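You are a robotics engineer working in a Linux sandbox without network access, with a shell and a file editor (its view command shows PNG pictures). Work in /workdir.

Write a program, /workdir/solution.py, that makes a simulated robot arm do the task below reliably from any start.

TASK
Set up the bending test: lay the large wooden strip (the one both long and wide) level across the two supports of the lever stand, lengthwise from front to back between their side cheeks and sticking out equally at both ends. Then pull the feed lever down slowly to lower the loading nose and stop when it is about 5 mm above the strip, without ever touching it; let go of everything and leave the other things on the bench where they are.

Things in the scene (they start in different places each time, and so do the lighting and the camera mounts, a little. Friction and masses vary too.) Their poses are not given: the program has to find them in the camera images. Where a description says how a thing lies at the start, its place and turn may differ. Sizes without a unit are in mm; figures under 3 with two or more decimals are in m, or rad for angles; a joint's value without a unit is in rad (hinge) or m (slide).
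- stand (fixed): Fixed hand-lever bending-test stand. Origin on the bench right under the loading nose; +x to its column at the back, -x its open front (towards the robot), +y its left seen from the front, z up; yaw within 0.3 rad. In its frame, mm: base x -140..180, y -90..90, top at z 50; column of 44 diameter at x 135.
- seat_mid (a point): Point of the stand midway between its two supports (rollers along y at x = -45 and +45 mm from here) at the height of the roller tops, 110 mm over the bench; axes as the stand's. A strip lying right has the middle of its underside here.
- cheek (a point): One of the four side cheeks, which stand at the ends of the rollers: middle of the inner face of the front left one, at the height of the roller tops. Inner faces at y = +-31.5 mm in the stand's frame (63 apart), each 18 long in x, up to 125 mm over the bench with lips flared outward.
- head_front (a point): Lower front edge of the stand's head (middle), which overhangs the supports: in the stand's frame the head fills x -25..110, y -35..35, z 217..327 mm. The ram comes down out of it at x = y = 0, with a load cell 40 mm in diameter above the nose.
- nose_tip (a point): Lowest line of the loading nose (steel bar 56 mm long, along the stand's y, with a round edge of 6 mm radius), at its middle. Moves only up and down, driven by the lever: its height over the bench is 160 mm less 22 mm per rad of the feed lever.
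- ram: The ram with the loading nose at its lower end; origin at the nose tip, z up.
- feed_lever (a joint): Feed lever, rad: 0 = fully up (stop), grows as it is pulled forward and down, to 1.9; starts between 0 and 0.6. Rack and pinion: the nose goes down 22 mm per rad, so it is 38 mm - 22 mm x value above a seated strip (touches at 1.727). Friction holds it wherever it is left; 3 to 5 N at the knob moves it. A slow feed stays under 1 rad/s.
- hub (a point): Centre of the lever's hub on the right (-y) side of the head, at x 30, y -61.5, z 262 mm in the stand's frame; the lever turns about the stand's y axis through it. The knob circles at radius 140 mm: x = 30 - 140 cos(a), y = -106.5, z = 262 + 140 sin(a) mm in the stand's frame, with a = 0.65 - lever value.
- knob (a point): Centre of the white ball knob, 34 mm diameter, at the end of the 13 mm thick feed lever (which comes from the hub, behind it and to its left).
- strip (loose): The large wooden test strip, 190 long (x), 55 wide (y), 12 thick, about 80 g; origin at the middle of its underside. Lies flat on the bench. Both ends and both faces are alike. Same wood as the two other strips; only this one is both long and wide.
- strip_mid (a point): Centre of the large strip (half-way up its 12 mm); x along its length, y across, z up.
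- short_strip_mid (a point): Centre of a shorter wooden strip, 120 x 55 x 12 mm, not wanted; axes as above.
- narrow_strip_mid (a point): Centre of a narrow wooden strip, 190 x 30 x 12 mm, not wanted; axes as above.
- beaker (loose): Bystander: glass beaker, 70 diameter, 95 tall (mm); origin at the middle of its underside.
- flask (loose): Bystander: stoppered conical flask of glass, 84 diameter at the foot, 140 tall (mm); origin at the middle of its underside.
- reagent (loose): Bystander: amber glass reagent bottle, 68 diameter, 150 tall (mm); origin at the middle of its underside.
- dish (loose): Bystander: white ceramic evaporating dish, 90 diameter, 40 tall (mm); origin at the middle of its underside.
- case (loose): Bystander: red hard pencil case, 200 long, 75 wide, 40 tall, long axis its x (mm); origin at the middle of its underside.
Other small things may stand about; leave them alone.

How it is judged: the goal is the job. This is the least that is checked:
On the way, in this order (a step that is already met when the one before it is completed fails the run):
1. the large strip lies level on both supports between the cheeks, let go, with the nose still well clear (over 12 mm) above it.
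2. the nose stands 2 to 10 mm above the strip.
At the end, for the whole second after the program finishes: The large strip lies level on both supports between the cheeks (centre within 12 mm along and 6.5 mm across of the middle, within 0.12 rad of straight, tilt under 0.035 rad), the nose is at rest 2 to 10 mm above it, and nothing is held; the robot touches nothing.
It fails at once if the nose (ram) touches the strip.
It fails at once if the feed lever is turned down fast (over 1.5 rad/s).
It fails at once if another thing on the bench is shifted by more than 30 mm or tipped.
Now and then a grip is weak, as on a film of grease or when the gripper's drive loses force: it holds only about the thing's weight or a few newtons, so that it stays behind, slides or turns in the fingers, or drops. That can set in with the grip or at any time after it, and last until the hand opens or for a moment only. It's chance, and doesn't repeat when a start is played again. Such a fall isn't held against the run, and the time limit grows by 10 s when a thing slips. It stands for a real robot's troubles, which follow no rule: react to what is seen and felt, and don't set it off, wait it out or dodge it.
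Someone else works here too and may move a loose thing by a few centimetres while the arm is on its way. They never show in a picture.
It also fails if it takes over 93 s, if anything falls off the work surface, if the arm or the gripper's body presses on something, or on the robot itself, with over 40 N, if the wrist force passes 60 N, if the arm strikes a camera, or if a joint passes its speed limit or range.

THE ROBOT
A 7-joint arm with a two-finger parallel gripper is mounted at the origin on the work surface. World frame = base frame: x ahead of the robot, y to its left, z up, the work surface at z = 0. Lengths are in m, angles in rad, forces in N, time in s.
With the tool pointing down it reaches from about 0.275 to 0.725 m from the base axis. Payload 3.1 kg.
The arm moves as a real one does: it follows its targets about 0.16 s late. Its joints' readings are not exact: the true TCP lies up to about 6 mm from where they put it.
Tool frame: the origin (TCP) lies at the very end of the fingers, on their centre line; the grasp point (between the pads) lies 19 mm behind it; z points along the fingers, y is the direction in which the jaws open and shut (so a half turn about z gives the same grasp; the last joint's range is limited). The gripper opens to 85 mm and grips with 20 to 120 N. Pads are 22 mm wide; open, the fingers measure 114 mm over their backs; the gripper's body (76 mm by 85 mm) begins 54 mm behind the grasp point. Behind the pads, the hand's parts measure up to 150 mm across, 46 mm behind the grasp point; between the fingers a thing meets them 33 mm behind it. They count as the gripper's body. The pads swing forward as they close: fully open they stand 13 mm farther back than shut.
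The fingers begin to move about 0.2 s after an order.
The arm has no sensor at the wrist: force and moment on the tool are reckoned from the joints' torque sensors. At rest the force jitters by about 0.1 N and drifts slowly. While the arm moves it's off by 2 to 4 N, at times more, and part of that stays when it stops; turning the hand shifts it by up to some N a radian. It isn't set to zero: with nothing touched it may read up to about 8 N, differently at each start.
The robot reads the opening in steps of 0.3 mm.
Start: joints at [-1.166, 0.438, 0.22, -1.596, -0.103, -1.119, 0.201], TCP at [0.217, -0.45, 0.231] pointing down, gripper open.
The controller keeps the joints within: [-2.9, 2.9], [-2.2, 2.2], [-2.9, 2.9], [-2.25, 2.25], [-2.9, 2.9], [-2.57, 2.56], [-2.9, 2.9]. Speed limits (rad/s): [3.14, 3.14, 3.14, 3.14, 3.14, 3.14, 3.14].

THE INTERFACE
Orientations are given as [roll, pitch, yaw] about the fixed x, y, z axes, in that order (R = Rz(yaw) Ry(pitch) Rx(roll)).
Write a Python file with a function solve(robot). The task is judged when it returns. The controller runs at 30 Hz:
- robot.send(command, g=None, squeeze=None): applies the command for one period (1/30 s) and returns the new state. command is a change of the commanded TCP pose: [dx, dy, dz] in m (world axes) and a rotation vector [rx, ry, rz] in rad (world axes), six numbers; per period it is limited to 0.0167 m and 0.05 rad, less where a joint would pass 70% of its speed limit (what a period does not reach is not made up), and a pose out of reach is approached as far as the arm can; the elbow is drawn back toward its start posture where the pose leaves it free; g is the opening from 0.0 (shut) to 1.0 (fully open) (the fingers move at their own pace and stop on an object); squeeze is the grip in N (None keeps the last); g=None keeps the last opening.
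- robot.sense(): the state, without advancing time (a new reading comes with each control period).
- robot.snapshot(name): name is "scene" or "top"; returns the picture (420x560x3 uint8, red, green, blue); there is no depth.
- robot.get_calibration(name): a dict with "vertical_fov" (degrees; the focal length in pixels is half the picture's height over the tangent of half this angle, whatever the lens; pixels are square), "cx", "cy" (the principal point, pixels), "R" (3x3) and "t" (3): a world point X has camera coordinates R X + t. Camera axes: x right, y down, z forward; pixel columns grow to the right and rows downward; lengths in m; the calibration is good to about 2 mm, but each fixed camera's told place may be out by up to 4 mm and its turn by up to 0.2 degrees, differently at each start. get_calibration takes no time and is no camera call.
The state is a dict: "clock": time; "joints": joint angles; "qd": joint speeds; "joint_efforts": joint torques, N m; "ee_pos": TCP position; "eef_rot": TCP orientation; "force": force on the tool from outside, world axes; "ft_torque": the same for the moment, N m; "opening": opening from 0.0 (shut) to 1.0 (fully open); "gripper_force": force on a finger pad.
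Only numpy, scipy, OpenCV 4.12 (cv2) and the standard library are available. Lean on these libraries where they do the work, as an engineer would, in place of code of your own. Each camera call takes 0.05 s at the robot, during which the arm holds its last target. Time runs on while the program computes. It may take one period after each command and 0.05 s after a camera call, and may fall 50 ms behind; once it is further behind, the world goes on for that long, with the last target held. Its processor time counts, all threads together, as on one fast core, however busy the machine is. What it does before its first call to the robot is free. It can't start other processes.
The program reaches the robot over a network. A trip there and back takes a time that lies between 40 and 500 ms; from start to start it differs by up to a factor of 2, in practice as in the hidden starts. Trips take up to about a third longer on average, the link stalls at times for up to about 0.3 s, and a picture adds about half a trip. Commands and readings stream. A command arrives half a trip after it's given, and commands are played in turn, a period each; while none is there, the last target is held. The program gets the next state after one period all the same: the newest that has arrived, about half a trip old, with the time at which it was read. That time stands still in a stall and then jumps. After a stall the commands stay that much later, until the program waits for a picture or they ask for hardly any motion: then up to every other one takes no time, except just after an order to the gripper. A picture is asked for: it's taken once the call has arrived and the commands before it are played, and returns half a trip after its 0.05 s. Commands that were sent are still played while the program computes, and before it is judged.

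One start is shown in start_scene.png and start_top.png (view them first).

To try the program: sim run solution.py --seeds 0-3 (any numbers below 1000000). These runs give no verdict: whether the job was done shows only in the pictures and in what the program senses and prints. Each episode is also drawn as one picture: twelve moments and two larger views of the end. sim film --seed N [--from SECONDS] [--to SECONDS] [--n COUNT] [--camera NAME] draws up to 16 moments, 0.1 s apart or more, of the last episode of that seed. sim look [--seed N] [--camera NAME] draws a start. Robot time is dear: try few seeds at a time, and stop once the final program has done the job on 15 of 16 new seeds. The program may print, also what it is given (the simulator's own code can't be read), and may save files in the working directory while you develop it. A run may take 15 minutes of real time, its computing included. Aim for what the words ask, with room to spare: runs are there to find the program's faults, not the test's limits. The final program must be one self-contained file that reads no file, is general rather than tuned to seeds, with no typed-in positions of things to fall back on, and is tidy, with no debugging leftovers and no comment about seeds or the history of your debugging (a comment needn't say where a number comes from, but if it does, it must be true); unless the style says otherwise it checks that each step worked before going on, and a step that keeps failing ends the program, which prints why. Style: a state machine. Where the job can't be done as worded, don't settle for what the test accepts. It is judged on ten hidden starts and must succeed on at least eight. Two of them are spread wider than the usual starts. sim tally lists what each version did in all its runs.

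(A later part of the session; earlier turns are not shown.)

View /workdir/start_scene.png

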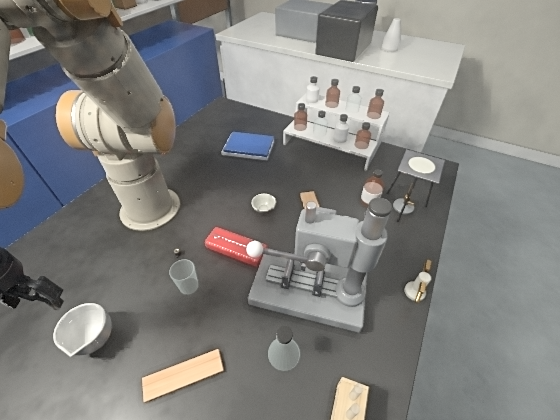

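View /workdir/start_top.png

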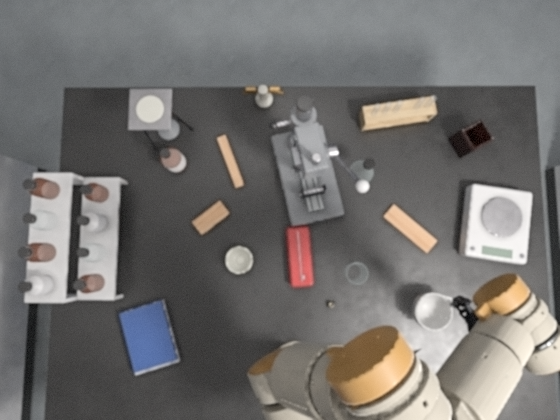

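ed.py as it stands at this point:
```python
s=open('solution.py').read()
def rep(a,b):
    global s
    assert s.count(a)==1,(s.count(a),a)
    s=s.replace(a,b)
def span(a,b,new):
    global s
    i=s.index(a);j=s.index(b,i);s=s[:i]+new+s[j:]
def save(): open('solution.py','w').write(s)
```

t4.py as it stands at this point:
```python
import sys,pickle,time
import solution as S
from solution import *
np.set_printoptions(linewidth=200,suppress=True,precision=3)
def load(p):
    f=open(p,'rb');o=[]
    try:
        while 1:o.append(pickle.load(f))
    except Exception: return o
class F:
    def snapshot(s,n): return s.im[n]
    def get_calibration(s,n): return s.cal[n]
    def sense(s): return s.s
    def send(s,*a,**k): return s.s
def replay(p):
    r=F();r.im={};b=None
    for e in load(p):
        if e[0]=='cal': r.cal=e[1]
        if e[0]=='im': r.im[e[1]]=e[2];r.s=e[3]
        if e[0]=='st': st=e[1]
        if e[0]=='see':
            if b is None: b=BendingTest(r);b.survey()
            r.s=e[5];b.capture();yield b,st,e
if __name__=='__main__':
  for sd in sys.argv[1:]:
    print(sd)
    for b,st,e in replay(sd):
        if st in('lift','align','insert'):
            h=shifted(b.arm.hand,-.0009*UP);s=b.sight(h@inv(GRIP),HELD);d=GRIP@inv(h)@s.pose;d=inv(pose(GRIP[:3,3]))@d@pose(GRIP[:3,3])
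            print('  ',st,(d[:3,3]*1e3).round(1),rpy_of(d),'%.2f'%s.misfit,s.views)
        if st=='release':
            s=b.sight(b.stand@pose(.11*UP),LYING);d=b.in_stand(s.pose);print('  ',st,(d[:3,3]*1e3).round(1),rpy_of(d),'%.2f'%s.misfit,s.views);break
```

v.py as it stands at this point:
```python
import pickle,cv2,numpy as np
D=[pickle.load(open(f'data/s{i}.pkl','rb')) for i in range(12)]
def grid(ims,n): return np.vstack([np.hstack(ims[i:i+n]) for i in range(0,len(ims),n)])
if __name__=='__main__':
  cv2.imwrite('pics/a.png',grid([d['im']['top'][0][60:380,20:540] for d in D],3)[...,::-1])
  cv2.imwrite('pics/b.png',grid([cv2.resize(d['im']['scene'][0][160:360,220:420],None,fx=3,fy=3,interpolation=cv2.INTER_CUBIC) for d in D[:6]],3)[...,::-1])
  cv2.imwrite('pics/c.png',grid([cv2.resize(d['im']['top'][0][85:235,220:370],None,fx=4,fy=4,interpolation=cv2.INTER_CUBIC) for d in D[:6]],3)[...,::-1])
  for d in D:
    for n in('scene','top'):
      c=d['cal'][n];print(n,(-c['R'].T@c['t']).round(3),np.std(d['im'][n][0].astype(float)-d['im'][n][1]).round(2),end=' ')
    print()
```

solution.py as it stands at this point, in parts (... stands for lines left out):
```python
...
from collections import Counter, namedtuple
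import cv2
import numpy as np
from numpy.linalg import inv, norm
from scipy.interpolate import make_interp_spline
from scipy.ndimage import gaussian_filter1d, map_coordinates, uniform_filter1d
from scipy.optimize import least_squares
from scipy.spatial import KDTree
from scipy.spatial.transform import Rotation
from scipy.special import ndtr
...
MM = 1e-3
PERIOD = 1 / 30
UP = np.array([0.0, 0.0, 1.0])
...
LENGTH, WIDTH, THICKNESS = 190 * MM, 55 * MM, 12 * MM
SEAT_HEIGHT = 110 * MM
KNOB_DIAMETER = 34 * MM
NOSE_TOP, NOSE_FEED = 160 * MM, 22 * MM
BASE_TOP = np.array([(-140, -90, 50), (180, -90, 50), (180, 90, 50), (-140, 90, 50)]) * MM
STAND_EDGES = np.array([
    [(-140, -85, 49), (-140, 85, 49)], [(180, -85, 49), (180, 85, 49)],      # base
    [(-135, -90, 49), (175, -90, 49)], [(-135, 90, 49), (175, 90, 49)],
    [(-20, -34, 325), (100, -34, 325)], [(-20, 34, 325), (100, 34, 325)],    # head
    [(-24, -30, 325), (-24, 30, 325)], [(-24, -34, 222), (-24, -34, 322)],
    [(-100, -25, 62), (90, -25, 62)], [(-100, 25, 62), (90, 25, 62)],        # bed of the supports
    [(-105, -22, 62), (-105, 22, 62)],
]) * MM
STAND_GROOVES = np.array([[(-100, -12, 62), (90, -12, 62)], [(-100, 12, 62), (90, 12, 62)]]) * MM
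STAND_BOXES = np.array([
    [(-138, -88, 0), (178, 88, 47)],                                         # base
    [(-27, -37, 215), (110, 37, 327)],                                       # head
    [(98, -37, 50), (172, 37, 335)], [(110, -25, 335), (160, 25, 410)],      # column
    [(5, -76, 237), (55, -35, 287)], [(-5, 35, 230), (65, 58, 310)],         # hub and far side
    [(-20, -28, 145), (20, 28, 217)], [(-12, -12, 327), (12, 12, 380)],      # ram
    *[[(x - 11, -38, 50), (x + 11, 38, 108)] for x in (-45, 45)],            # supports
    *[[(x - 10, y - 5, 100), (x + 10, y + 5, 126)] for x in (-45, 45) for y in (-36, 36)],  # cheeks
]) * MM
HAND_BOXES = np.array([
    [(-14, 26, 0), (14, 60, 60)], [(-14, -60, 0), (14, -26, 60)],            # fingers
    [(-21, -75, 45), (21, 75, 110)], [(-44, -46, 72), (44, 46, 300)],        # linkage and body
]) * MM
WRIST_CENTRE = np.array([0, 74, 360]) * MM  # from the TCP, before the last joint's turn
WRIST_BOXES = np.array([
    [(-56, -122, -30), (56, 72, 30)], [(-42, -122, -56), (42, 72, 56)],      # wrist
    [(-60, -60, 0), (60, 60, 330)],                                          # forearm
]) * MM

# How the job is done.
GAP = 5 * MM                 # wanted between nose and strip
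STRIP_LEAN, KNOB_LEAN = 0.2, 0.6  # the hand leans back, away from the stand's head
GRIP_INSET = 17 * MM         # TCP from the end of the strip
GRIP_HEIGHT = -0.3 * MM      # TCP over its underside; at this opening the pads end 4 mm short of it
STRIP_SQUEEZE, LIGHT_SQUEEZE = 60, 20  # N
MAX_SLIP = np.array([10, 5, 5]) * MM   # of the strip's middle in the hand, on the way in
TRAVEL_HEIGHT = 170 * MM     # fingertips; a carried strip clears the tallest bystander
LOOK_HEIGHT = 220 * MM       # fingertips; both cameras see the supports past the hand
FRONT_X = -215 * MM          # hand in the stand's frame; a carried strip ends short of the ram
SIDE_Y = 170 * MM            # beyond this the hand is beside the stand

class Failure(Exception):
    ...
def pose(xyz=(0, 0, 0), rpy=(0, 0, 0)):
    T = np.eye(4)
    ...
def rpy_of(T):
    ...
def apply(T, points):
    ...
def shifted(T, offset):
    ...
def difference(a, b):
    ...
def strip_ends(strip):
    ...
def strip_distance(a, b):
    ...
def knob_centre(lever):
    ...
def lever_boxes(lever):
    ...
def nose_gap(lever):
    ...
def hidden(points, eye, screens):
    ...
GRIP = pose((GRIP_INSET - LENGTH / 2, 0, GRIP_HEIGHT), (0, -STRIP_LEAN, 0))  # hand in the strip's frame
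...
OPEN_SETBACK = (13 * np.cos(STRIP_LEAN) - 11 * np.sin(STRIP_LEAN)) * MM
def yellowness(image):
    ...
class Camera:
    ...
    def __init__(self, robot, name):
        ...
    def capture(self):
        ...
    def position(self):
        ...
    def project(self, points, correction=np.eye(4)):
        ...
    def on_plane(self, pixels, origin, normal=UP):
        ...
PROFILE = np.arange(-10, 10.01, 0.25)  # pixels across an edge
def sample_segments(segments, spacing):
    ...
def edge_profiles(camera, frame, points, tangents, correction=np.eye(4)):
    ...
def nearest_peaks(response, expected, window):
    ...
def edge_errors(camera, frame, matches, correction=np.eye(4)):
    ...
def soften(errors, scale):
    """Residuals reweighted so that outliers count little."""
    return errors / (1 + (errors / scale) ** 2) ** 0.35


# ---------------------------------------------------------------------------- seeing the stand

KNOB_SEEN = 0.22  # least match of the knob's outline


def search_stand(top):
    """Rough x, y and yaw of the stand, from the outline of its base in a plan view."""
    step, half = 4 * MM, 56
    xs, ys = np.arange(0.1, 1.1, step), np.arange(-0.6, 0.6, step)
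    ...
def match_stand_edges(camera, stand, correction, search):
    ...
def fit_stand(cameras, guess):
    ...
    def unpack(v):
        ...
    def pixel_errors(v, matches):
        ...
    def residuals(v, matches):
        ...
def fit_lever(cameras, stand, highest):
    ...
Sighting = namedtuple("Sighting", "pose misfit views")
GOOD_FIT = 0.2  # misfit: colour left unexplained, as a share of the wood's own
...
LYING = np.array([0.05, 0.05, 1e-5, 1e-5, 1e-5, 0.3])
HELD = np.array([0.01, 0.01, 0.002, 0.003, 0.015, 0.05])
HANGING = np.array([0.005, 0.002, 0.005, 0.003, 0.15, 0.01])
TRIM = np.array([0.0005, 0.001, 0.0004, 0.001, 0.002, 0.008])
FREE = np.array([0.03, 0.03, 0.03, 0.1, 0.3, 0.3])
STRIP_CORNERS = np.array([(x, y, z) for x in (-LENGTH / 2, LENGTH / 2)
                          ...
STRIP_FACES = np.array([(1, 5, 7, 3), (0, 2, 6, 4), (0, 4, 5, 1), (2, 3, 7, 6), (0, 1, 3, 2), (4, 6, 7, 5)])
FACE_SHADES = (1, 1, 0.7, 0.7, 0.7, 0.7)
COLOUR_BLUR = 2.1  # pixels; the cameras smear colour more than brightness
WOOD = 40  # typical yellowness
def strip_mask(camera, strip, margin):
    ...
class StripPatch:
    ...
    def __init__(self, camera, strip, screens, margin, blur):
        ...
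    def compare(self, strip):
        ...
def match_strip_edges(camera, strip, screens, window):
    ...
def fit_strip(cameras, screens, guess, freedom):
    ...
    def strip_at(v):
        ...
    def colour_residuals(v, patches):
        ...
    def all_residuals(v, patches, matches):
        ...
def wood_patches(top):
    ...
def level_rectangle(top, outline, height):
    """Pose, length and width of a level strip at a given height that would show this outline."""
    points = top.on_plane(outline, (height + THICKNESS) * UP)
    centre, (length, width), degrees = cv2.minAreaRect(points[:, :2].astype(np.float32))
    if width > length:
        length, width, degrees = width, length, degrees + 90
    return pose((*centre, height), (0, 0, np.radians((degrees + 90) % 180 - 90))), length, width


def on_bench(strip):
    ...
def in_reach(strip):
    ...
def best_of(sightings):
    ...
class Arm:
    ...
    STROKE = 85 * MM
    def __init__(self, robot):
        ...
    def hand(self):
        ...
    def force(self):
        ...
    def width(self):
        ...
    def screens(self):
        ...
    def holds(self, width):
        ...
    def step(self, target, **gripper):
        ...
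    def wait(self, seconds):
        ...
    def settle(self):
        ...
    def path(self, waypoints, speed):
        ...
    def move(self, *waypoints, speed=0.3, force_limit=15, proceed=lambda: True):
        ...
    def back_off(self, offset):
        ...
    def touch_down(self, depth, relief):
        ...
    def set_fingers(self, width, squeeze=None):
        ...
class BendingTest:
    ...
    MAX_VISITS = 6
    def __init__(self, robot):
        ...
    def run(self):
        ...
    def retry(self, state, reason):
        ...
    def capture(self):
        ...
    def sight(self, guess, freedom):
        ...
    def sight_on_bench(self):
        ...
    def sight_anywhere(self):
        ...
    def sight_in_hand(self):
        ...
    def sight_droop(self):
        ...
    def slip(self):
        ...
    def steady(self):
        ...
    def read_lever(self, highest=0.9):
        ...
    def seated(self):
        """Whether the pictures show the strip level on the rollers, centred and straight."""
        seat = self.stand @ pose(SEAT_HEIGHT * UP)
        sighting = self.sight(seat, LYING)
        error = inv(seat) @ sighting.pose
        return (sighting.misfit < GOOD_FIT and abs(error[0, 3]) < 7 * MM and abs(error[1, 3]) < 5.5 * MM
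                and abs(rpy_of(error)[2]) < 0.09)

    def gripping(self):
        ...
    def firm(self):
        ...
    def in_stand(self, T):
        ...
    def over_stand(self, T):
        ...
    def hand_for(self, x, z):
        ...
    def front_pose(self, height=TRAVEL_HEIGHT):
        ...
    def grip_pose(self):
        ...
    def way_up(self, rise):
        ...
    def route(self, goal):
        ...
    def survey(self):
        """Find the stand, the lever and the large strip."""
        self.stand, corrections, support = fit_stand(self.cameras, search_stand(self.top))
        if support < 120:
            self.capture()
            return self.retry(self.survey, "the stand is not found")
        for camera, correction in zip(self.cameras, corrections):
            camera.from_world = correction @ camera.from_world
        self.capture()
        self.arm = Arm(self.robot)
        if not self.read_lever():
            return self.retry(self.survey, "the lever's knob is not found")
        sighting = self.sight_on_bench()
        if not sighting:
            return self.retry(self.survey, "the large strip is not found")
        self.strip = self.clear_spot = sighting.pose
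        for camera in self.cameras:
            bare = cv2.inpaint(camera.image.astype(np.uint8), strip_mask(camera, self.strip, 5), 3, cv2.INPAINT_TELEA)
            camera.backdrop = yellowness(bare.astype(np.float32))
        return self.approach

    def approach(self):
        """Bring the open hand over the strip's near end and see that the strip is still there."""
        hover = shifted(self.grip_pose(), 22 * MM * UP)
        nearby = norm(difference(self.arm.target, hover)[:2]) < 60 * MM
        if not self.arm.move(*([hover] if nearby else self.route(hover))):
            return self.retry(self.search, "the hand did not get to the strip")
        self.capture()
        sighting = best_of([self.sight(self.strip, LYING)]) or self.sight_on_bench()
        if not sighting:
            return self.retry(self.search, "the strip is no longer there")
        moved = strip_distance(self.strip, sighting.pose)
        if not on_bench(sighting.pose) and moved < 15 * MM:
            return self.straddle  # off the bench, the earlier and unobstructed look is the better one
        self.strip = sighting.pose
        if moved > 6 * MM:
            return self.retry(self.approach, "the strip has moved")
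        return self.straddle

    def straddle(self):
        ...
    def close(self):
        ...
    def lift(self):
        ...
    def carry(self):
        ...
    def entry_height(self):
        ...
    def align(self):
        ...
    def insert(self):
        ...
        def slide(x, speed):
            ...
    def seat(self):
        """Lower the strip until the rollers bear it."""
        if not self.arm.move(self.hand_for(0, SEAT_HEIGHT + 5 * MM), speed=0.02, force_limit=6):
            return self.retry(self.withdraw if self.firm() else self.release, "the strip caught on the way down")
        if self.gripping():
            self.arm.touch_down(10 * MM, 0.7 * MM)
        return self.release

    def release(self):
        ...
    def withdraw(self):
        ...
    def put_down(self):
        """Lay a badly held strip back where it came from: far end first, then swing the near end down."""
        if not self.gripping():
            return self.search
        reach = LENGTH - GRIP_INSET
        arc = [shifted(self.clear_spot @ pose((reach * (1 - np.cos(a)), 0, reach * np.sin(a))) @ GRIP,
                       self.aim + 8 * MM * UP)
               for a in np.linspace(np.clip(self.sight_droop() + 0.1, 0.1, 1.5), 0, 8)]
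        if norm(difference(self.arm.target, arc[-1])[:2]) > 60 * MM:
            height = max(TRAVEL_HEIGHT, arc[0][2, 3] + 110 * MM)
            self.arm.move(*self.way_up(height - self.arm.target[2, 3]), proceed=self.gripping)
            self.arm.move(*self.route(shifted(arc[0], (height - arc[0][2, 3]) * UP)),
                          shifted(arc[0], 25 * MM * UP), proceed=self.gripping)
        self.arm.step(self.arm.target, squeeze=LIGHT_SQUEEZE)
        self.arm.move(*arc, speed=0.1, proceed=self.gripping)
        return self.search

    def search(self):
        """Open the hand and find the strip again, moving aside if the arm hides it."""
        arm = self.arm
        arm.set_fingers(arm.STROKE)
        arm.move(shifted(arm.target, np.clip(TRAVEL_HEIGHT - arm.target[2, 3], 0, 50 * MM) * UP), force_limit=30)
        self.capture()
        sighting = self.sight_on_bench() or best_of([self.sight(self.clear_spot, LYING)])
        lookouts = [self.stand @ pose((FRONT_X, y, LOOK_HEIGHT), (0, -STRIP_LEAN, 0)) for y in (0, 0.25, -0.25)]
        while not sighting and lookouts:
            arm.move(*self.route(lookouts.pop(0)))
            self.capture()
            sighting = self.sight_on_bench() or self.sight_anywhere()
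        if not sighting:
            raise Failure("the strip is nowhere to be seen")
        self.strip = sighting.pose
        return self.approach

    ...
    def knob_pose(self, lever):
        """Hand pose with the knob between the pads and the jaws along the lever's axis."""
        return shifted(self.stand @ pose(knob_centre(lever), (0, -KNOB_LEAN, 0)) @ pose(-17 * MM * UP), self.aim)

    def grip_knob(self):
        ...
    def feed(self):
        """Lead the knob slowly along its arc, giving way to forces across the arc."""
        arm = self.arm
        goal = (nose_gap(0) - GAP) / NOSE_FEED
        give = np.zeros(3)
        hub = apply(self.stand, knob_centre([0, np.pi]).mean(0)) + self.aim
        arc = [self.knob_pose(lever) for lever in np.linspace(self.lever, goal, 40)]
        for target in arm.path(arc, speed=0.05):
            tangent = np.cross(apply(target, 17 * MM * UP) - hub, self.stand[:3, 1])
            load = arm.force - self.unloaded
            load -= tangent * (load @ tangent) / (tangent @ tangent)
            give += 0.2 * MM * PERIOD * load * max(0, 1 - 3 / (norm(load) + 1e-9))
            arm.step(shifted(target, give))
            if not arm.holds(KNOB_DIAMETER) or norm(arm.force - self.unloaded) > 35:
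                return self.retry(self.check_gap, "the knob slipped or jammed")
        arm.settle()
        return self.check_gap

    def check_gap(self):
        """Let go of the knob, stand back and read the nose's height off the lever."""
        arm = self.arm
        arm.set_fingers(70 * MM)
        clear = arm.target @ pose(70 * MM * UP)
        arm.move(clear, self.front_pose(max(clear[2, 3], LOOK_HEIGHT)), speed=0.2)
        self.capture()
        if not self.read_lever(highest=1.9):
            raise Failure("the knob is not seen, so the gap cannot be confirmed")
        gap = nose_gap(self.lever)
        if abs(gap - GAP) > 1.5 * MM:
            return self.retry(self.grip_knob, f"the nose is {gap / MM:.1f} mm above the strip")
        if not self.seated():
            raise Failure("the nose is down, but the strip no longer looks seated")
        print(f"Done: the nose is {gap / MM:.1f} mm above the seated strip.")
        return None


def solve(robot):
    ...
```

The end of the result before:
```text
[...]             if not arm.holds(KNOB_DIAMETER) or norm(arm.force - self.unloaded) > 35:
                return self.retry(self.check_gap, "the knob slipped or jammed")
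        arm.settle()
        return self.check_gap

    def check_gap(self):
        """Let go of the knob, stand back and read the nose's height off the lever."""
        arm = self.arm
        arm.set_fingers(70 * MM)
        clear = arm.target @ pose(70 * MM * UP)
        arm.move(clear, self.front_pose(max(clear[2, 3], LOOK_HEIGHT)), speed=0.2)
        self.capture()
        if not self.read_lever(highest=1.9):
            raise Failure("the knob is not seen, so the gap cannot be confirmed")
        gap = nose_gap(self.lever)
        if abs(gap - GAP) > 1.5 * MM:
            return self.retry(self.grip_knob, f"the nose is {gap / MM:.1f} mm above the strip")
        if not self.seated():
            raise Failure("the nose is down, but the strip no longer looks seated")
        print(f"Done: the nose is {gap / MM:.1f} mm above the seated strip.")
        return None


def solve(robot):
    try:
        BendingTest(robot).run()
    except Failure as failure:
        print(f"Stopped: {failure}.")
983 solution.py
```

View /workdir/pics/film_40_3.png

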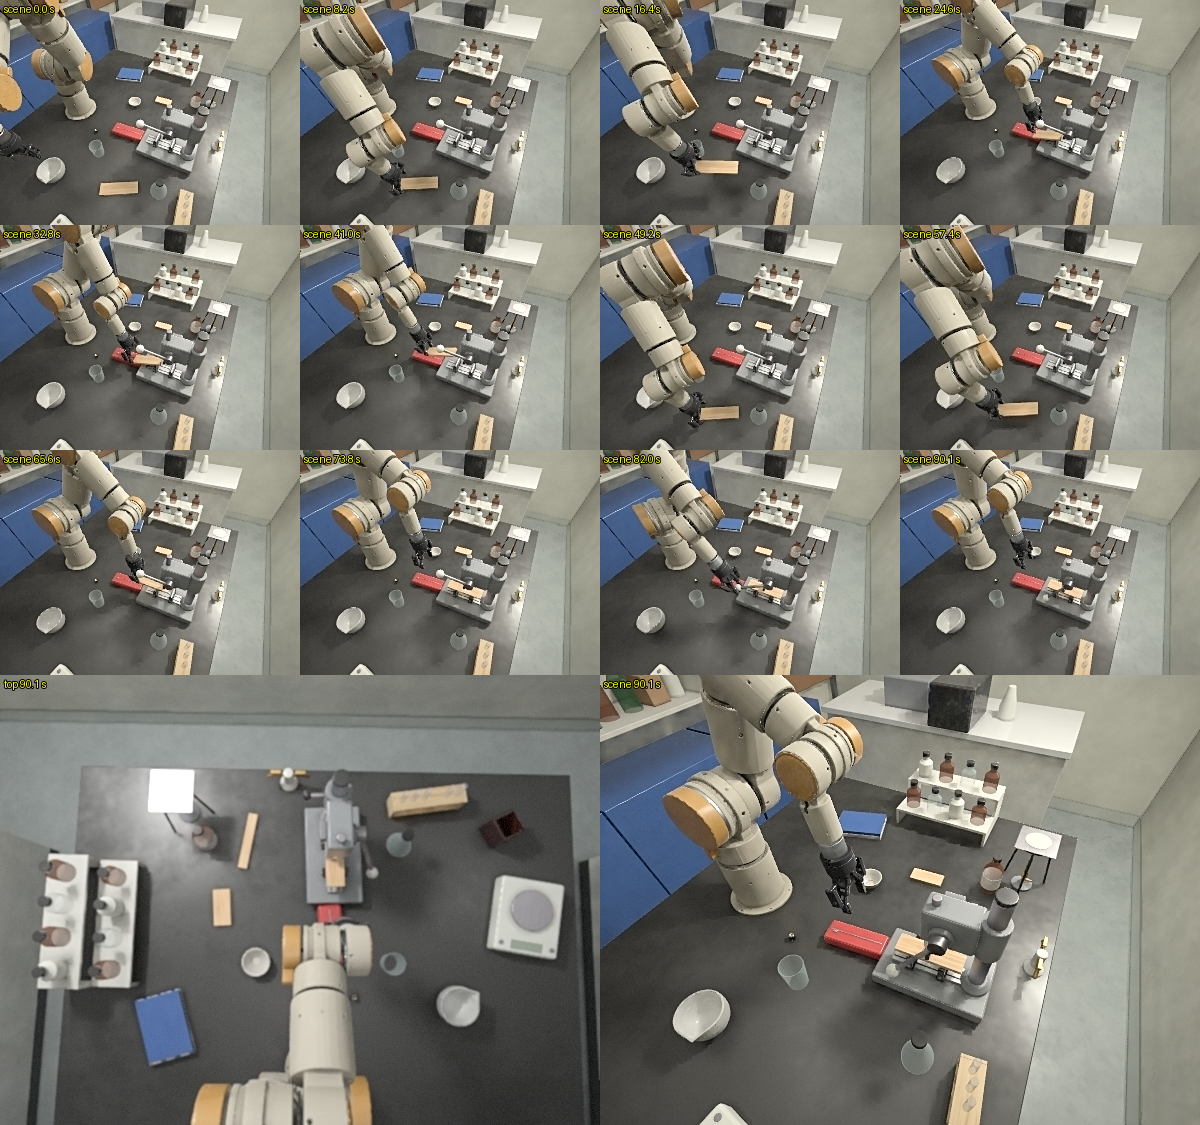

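```bash
cd /workdir; python - <<'E'
from ed import *
span("            self.arm.move(*self.way_up(height -","        self.arm.step(self.arm.target, squeeze",'''            above = shifted(arc[0], (height - arc[0][2, 3]) * UP)
            if not (self.arm.move(*self.way_up(height - self.arm.target[2, 3]), proceed=self.gripping)
                    and self.arm.move(*self.route(above), shifted(arc[0], 25 * MM * UP), proceed=self.gripping)):
                return self.retry(self.put_down, "the way back was interrupted")
''')
rep("pose(-17 * MM * UP)","pose(-KNOB_DEPTH * UP)");rep("apply(target, 17 * MM * UP)","apply(target, KNOB_DEPTH * UP)")
rep("STRIP_SQUEEZE, LIGHT_SQUEEZE =","KNOB_DEPTH = 17 * MM         # the knob's centre behind the TCP\nSTRIP_SQUEEZE, LIGHT_SQUEEZE =")
rep("        error = inv(seat) @ sighting.pose\n","        self.strip = sighting.pose\n        error = inv(seat) @ self.strip\n")
rep('''        print(f"Done: the nose is {gap / MM:.1f} mm above the seated strip.")''','''        along, across, _ = self.in_stand(self.strip)[:3, 3] / MM
        print(f"Done: the nose is {gap / MM:.1f} mm above the strip, "
              f"which lies {along:+.1f} mm along and {across:+.1f} mm across from the middle.")''')
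rep("""        if self.gripping():
            self.arm.touch_down(10 * MM, 0.7 * MM)
""","""        if self.gripping() and self.arm.touch_down(10 * MM, 0.7 * MM) is None:
            return self.retry(self.release, "the rollers were not felt")
""")
rep("support < 120","support < STAND_SEEN");rep("KNOB_SEEN = 0.22","STAND_SEEN = 100  # least number of edge points that fit in each camera\nKNOB_SEEN = 0.22")
save()
E
cat > t7.py <<'E'
from t4 import *
from v import D
for d in D:
    r=F();r.im={n:d['im'][n][0] for n in d['im']};r.cal=d['cal'];r.s=d['s'];b=BendingTest(r);g=search_stand(b.top)
    print(fit_stand(b.cameras,g)[2],fit_stand(b.cameras,g+[.05,.04,.2])[2],end=' ');bd=[c.backdrop for c in b.cameras];b.survey()
    for c,x in zip(b.cameras,bd):c.backdrop=x
    R=[level_rectangle(b.top,o,0) for o in wood_patches(b.top)]
    print(sorted((round(l*1e3),round(w*1e3),float(round(b.sight(g,LYING).misfit,2))) for g,l,w in R if in_reach(g)))
E
python t7.py
```

```text
155 27 [(122, 58, 0.29), (188, 58, 0.07), (191, 33, 0.22), (195, 118, 135.62)]
189 34 [(121, 57, 0.27), (190, 113, inf), (194, 36, 0.25), (195, 64, 0.1)]
163 37 [(126, 62, 0.34), (196, 39, 0.25), (196, 127, 63.54), (197, 63, 0.07)]
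190 53 [(121, 60, 0.31), (190, 58, 0.07), (192, 35, 0.22), (196, 123, 260.94)]
209 25 [(126, 62, 0.3), (191, 117, inf), (194, 35, 0.21), (195, 62, 0.07)]
154 29 [(123, 60, 0.31), (193, 36, 0.23), (193, 123, inf), (196, 62, 0.09)]
192 25 [(126, 59, 0.31), (194, 35, 0.2), (194, 61, 0.08), (196, 119, 181.63)]
202 43 [(126, 62, 0.35), (191, 35, 0.22), (198, 62, 0.09)]
182 38 [(120, 56, 0.33), (191, 32, 0.19), (195, 60, 0.07), (197, 127, 0.76)]
148 44 [(122, 57, 0.32), (190, 33, 0.22), (191, 58, 0.06), (191, 115, inf)]
182 27 [(128, 63, 0.31), (190, 120, inf), (195, 38, 0.23), (195, 62, 0.09)]
192 38 [(125, 62, 0.34), (186, 33, 0.23), (192, 119, 29.93), (196, 64, 0.11)]
```

```bash
cd /workdir; python - <<'E'
from ed import *
rep("    return pose((*centre, height), (0, 0, np.radians((degrees + 90) % 180 - 90))), length, width","    yaw = np.radians((degrees + 90) % 180 - 90)\n    return pose((*centre, height), (0, 0, yaw)), length - PATCH_SPREAD, width - PATCH_SPREAD")
rep("WOOD = 40 ","PATCH_SPREAD = 5 * MM  # by which that enlarges a patch of wood in the top picture\nWOOD = 40 ")
save()
E
sim run solution.py --seeds 100-107 | tee final.log
```

```text
seed 100: ran (43.38 s, 1.59 s of it while the program computed)
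  peaks (forces smoothed over 0.04 s; joint_speed as a share of its limit): {'wrist_N': 17.56, 'joint_speed': 0.4}
  printed:
    Done: the nose is 4.7 mm above the strip, which lies -0.3 mm along and +1.6 mm across from the middle.
seed 101: ran (45.88 s, 1.32 s of it while the program computed)
  peaks (forces smoothed over 0.04 s; joint_speed as a share of its limit): {'wrist_N': 26.32, 'joint_speed': 0.28}
  printed:
    Done: the nose is 5.2 mm above the strip, which lies +0.7 mm along and +0.0 mm across from the middle.
seed 102: ran (44.39 s, 1.48 s of it while the program computed)
  peaks (forces smoothed over 0.04 s; joint_speed as a share of its limit): {'wrist_N': 24.26, 'joint_speed': 0.37}; upsets: ['strip was moved 26 mm at 3.8 s']
  printed:
    7.0 s: the strip has moved; next: approach
    Done: the nose is 5.7 mm above the strip, which lies -0.0 mm along and -0.2 mm across from the middle.
seed 103: ran (45.86 s, 1.3 s of it while the program computed)
  peaks (forces smoothed over 0.04 s; joint_speed as a share of its limit): {'wrist_N': 12.03, 'joint_speed': 0.6}; upsets: ['strip was moved 18 mm at 3.9 s']
  printed:
    7.6 s: the strip has moved; next: approach
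    Done: the nose is 5.0 mm above the strip, which lies +1.8 mm along and +1.3 mm across from the middle.
seed 104: ran (42.79 s, 1.52 s of it while the program computed)
  peaks (forces smoothed over 0.04 s; joint_speed as a share of its limit): {'wrist_N': 17.75, 'joint_speed': 0.37}
  printed:
    Done: the nose is 5.8 mm above the strip, which lies -0.8 mm along and +0.1 mm across from the middle.
seed 105: ran (43.26 s, 1.67 s of it while the program computed)
  peaks (forces smoothed over 0.04 s; joint_speed as a share of its limit): {'wrist_N': 12.75, 'joint_speed': 0.34}; upsets: ['strip was moved 29 mm at 2.4 s']
  printed:
    5.3 s: the strip has moved; next: approach
    Done: the nose is 4.7 mm above the strip, which lies +0.4 mm along and +2.0 mm across from the middle.
seed 106: ran (43.31 s, 1.52 s of it while the program computed)
  peaks (forces smoothed over 0.04 s; joint_speed as a share of its limit): {'wrist_N': 12.39, 'joint_speed': 0.34}
  printed:
    Done: the nose is 4.9 mm above the strip, which lies +0.9 mm along and +1.6 mm across from the middle.
seed 107: ran (42.46 s, 1.5 s of it while the program computed)
  peaks (forces smoothed over 0.04 s; joint_speed as a share of its limit): {'wrist_N': 11.88, 'joint_speed': 0.33}
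  printed:
    Done: the nose is 5.2 mm above the strip, which lies +1.1 mm along and -0.5 mm across from the middle.
seed 100 drawn, picture: /workdir/pics/film_48_100.png
seed 101 drawn, picture: /workdir/pics/film_48_101.png
seed 102 drawn, picture: /workdir/pics/film_48_102.png
seed 103 drawn, picture: /workdir/pics/film_48_103.png
seed 104 drawn, picture: /workdir/pics/film_48_104.png
seed 105 drawn, picture: /workdir/pics/film_48_105.png
seed 106 drawn, picture: /workdir/pics/film_48_106.png
seed 107 drawn, picture: /workdir/pics/film_48_107.png
8 run
```

```bash
cd /workdir; sim run solution.py --seeds 108-115 | tee -a final.log | grep -v drawn; python - <<'E'
import re,cv2,numpy as np
o=[]
for s,p in re.findall(r'seed (\d+) drawn, picture: (\S+)',open('final.log').read()):
    im=cv2.imread(p);a=im[675+150:675+400,600+230:600+460];b=im[675+80:675+330,210:410]
    x=cv2.resize(np.hstack([a,b]),None,fx=1.15,fy=1.15,interpolation=cv2.INTER_CUBIC);cv2.putText(x,s,(5,20),0,.7,(0,255,255),2);o.append(x)
cv2.imwrite('pics/ends.png',np.vstack([np.hstack(o[i:i+4]) for i in range(0,16,4)]))
E
sim tally
```

View /workdir/pics/ends.png

```text
seed 108: ran (44.3 s, 1.82 s of it while the program computed)
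  peaks (forces smoothed over 0.04 s; joint_speed as a share of its limit): {'wrist_N': 16.29, 'joint_speed': 0.35}; upsets: ['strip was moved 27 mm at 2.0 s']
  printed:
    5.2 s: the strip has moved; next: approach
    Done: the nose is 4.6 mm above the strip, which lies -0.3 mm along and +1.0 mm across from the middle.
seed 109: ran (46.03 s, 1.46 s of it while the program computed)
  peaks (forces smoothed over 0.04 s; joint_speed as a share of its limit): {'wrist_N': 19.41, 'joint_speed': 0.38}
  printed:
    Done: the nose is 5.3 mm above the strip, which lies +0.1 mm along and +1.0 mm across from the middle.
seed 110: ran (43.21 s, 1.67 s of it while the program computed)
  peaks (forces smoothed over 0.04 s; joint_speed as a share of its limit): {'wrist_N': 11.77, 'joint_speed': 0.31}
  printed:
    Done: the nose is 5.1 mm above the strip, which lies +0.4 mm along and +0.7 mm across from the middle.
seed 111: ran (42.34 s, 1.61 s of it while the program computed)
  peaks (forces smoothed over 0.04 s; joint_speed as a share of its limit): {'wrist_N': 12.56, 'joint_speed': 0.3}
  printed:
    Done: the nose is 5.1 mm above the strip, which lies -0.2 mm along and +0.9 mm across from the middle.
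seed 112: ran (44.73 s, 1.44 s of it while the program computed)
  peaks (forces smoothed over 0.04 s; joint_speed as a share of its limit): {'wrist_N': 17.23, 'joint_speed': 0.33}
  printed:
    Done: the nose is 4.6 mm above the strip, which lies +0.5 mm along and +1.0 mm across from the middle.
seed 113: ran (45.74 s, 1.61 s of it while the program computed)
  peaks (forces smoothed over 0.04 s; joint_speed as a share of its limit): {'wrist_N': 16.13, 'joint_speed': 0.35}
  printed:
    Done: the nose is 5.3 mm above the strip, which lies +0.2 mm along and +0.1 mm across from the middle.
seed 114: ran (44.91 s, 1.47 s of it while the program computed)
  peaks (forces smoothed over 0.04 s; joint_speed as a share of its limit): {'wrist_N': 14.69, 'joint_speed': 0.35}
  printed:
    Done: the nose is 4.9 mm above the strip, which lies +0.9 mm along and +0.4 mm across from the middle.
seed 115: ran (42.61 s, 1.57 s of it while the program computed)
  peaks (forces smoothed over 0.04 s; joint_speed as a share of its limit): {'wrist_N': 13.88, 'joint_speed': 0.28}
  printed:
    Done: the nose is 5.1 mm above the strip, which lies -0.5 mm along and +0.4 mm across from the middle.
8 run
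version 1, grab.py: 12 runs, on seeds 0-11; peak wrist force 0 N, highest fall 0 mm
version 2, probe.py: 1 runs, on seeds 0; peak wrist force 61 N, highest fall 0 mm
version 3, probe.py: 1 runs, on seeds 0; peak wrist force 12 N, highest fall 0 mm
version 4, dev.py: 2 runs, on seeds 0-1; peak wrist force 41 N, highest fall 0 mm
version 5, dev.py: 2 runs, on seeds 0-1; peak wrist force 33 N, highest fall 0 mm
version 6, dev.py: 2 runs, on seeds 0-1; peak wrist force 27 N, highest fall 0 mm
version 7, dev.py: 6 runs, on seeds 2-7; peak wrist force 42 N, highest fall 4 mm
version 8, dev.py: 6 runs, on seeds 8-13; peak wrist force 22 N, highest fall 0 mm
version 9, dev.py: 5 runs, on seeds 0-4; peak wrist force 27 N, highest fall 87 mm
version 10, dev.py: 3 runs, on seeds 2-4; peak wrist force 17 N, highest fall 10 mm
version 11, solution.py as it stands: 16 runs, on seeds 100-115; peak wrist force 26 N, highest fall 0 mm
```

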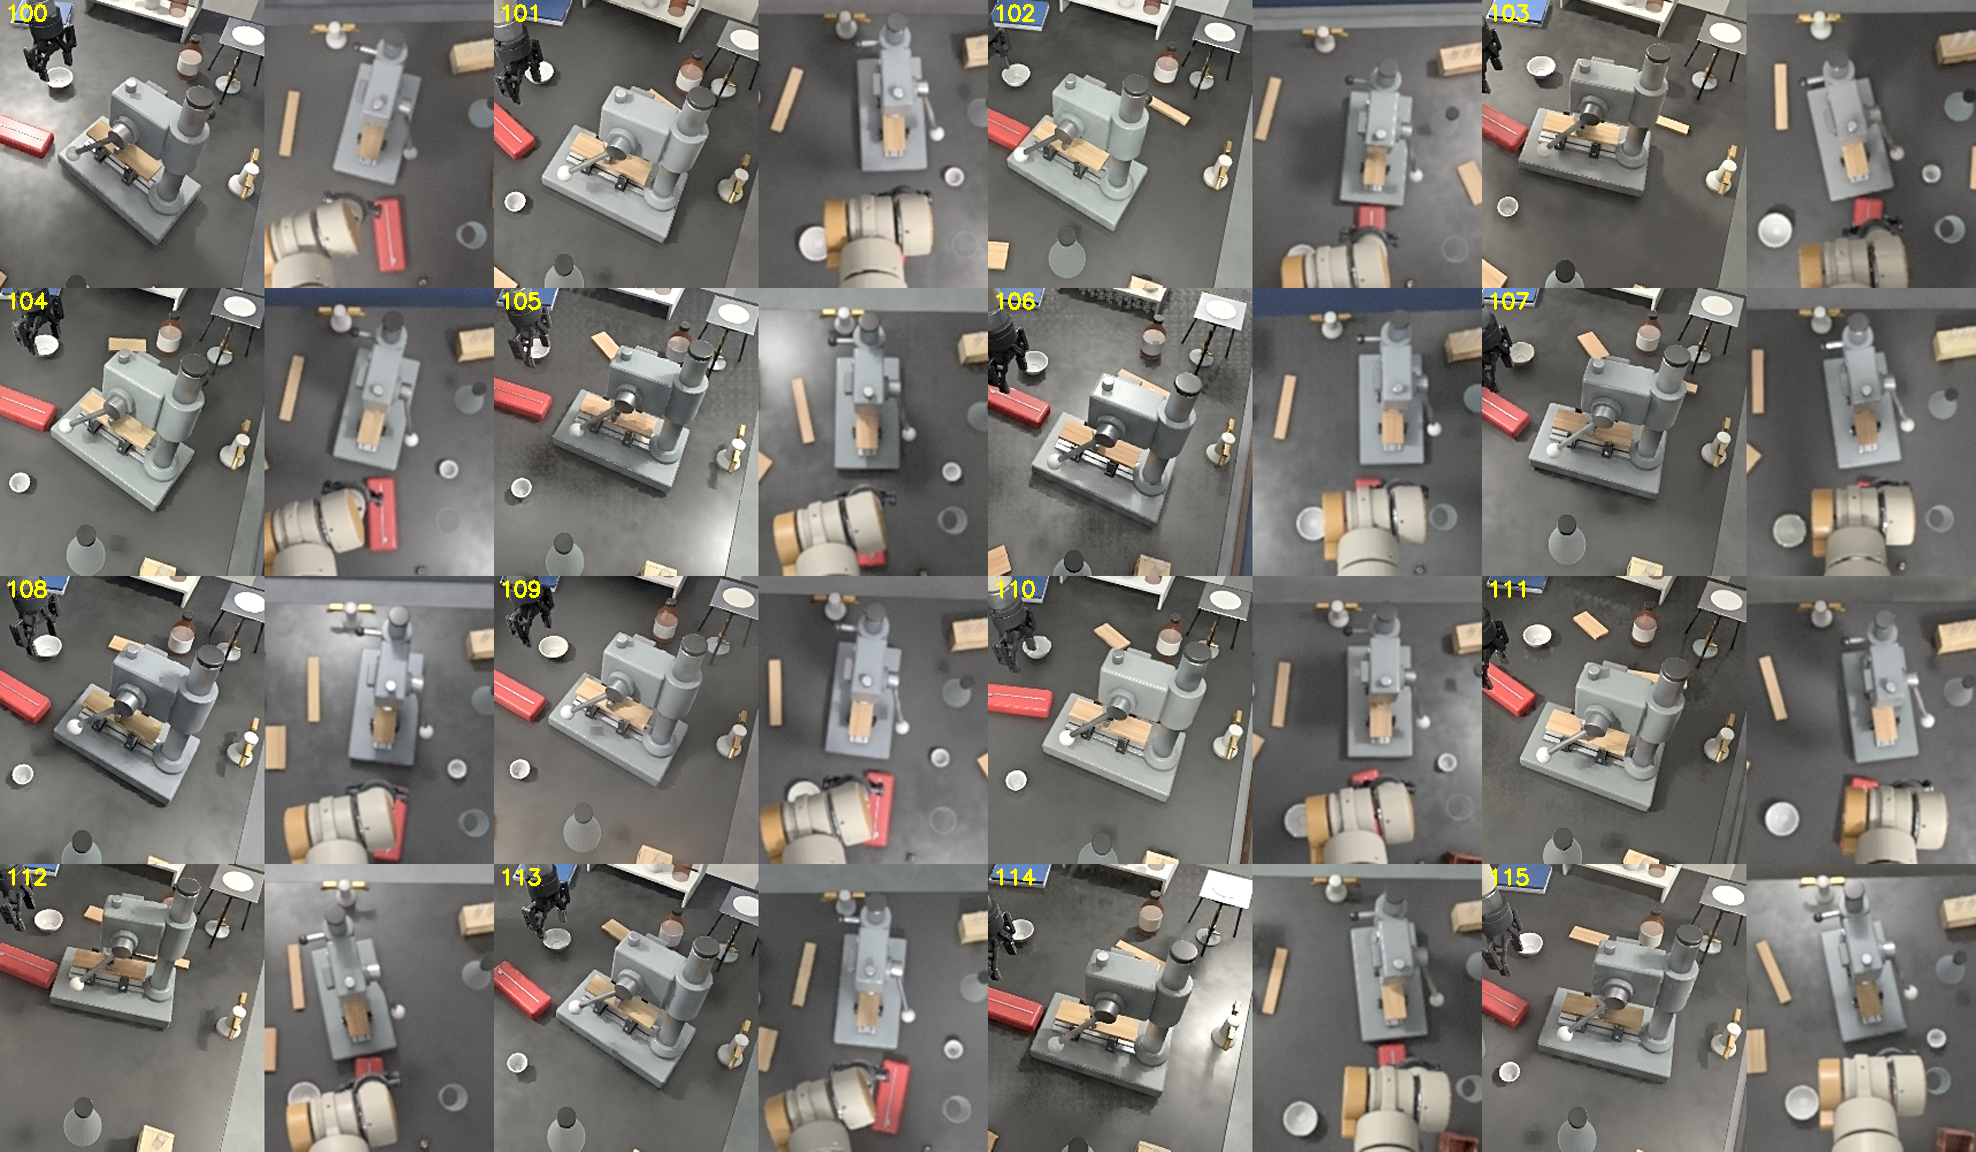

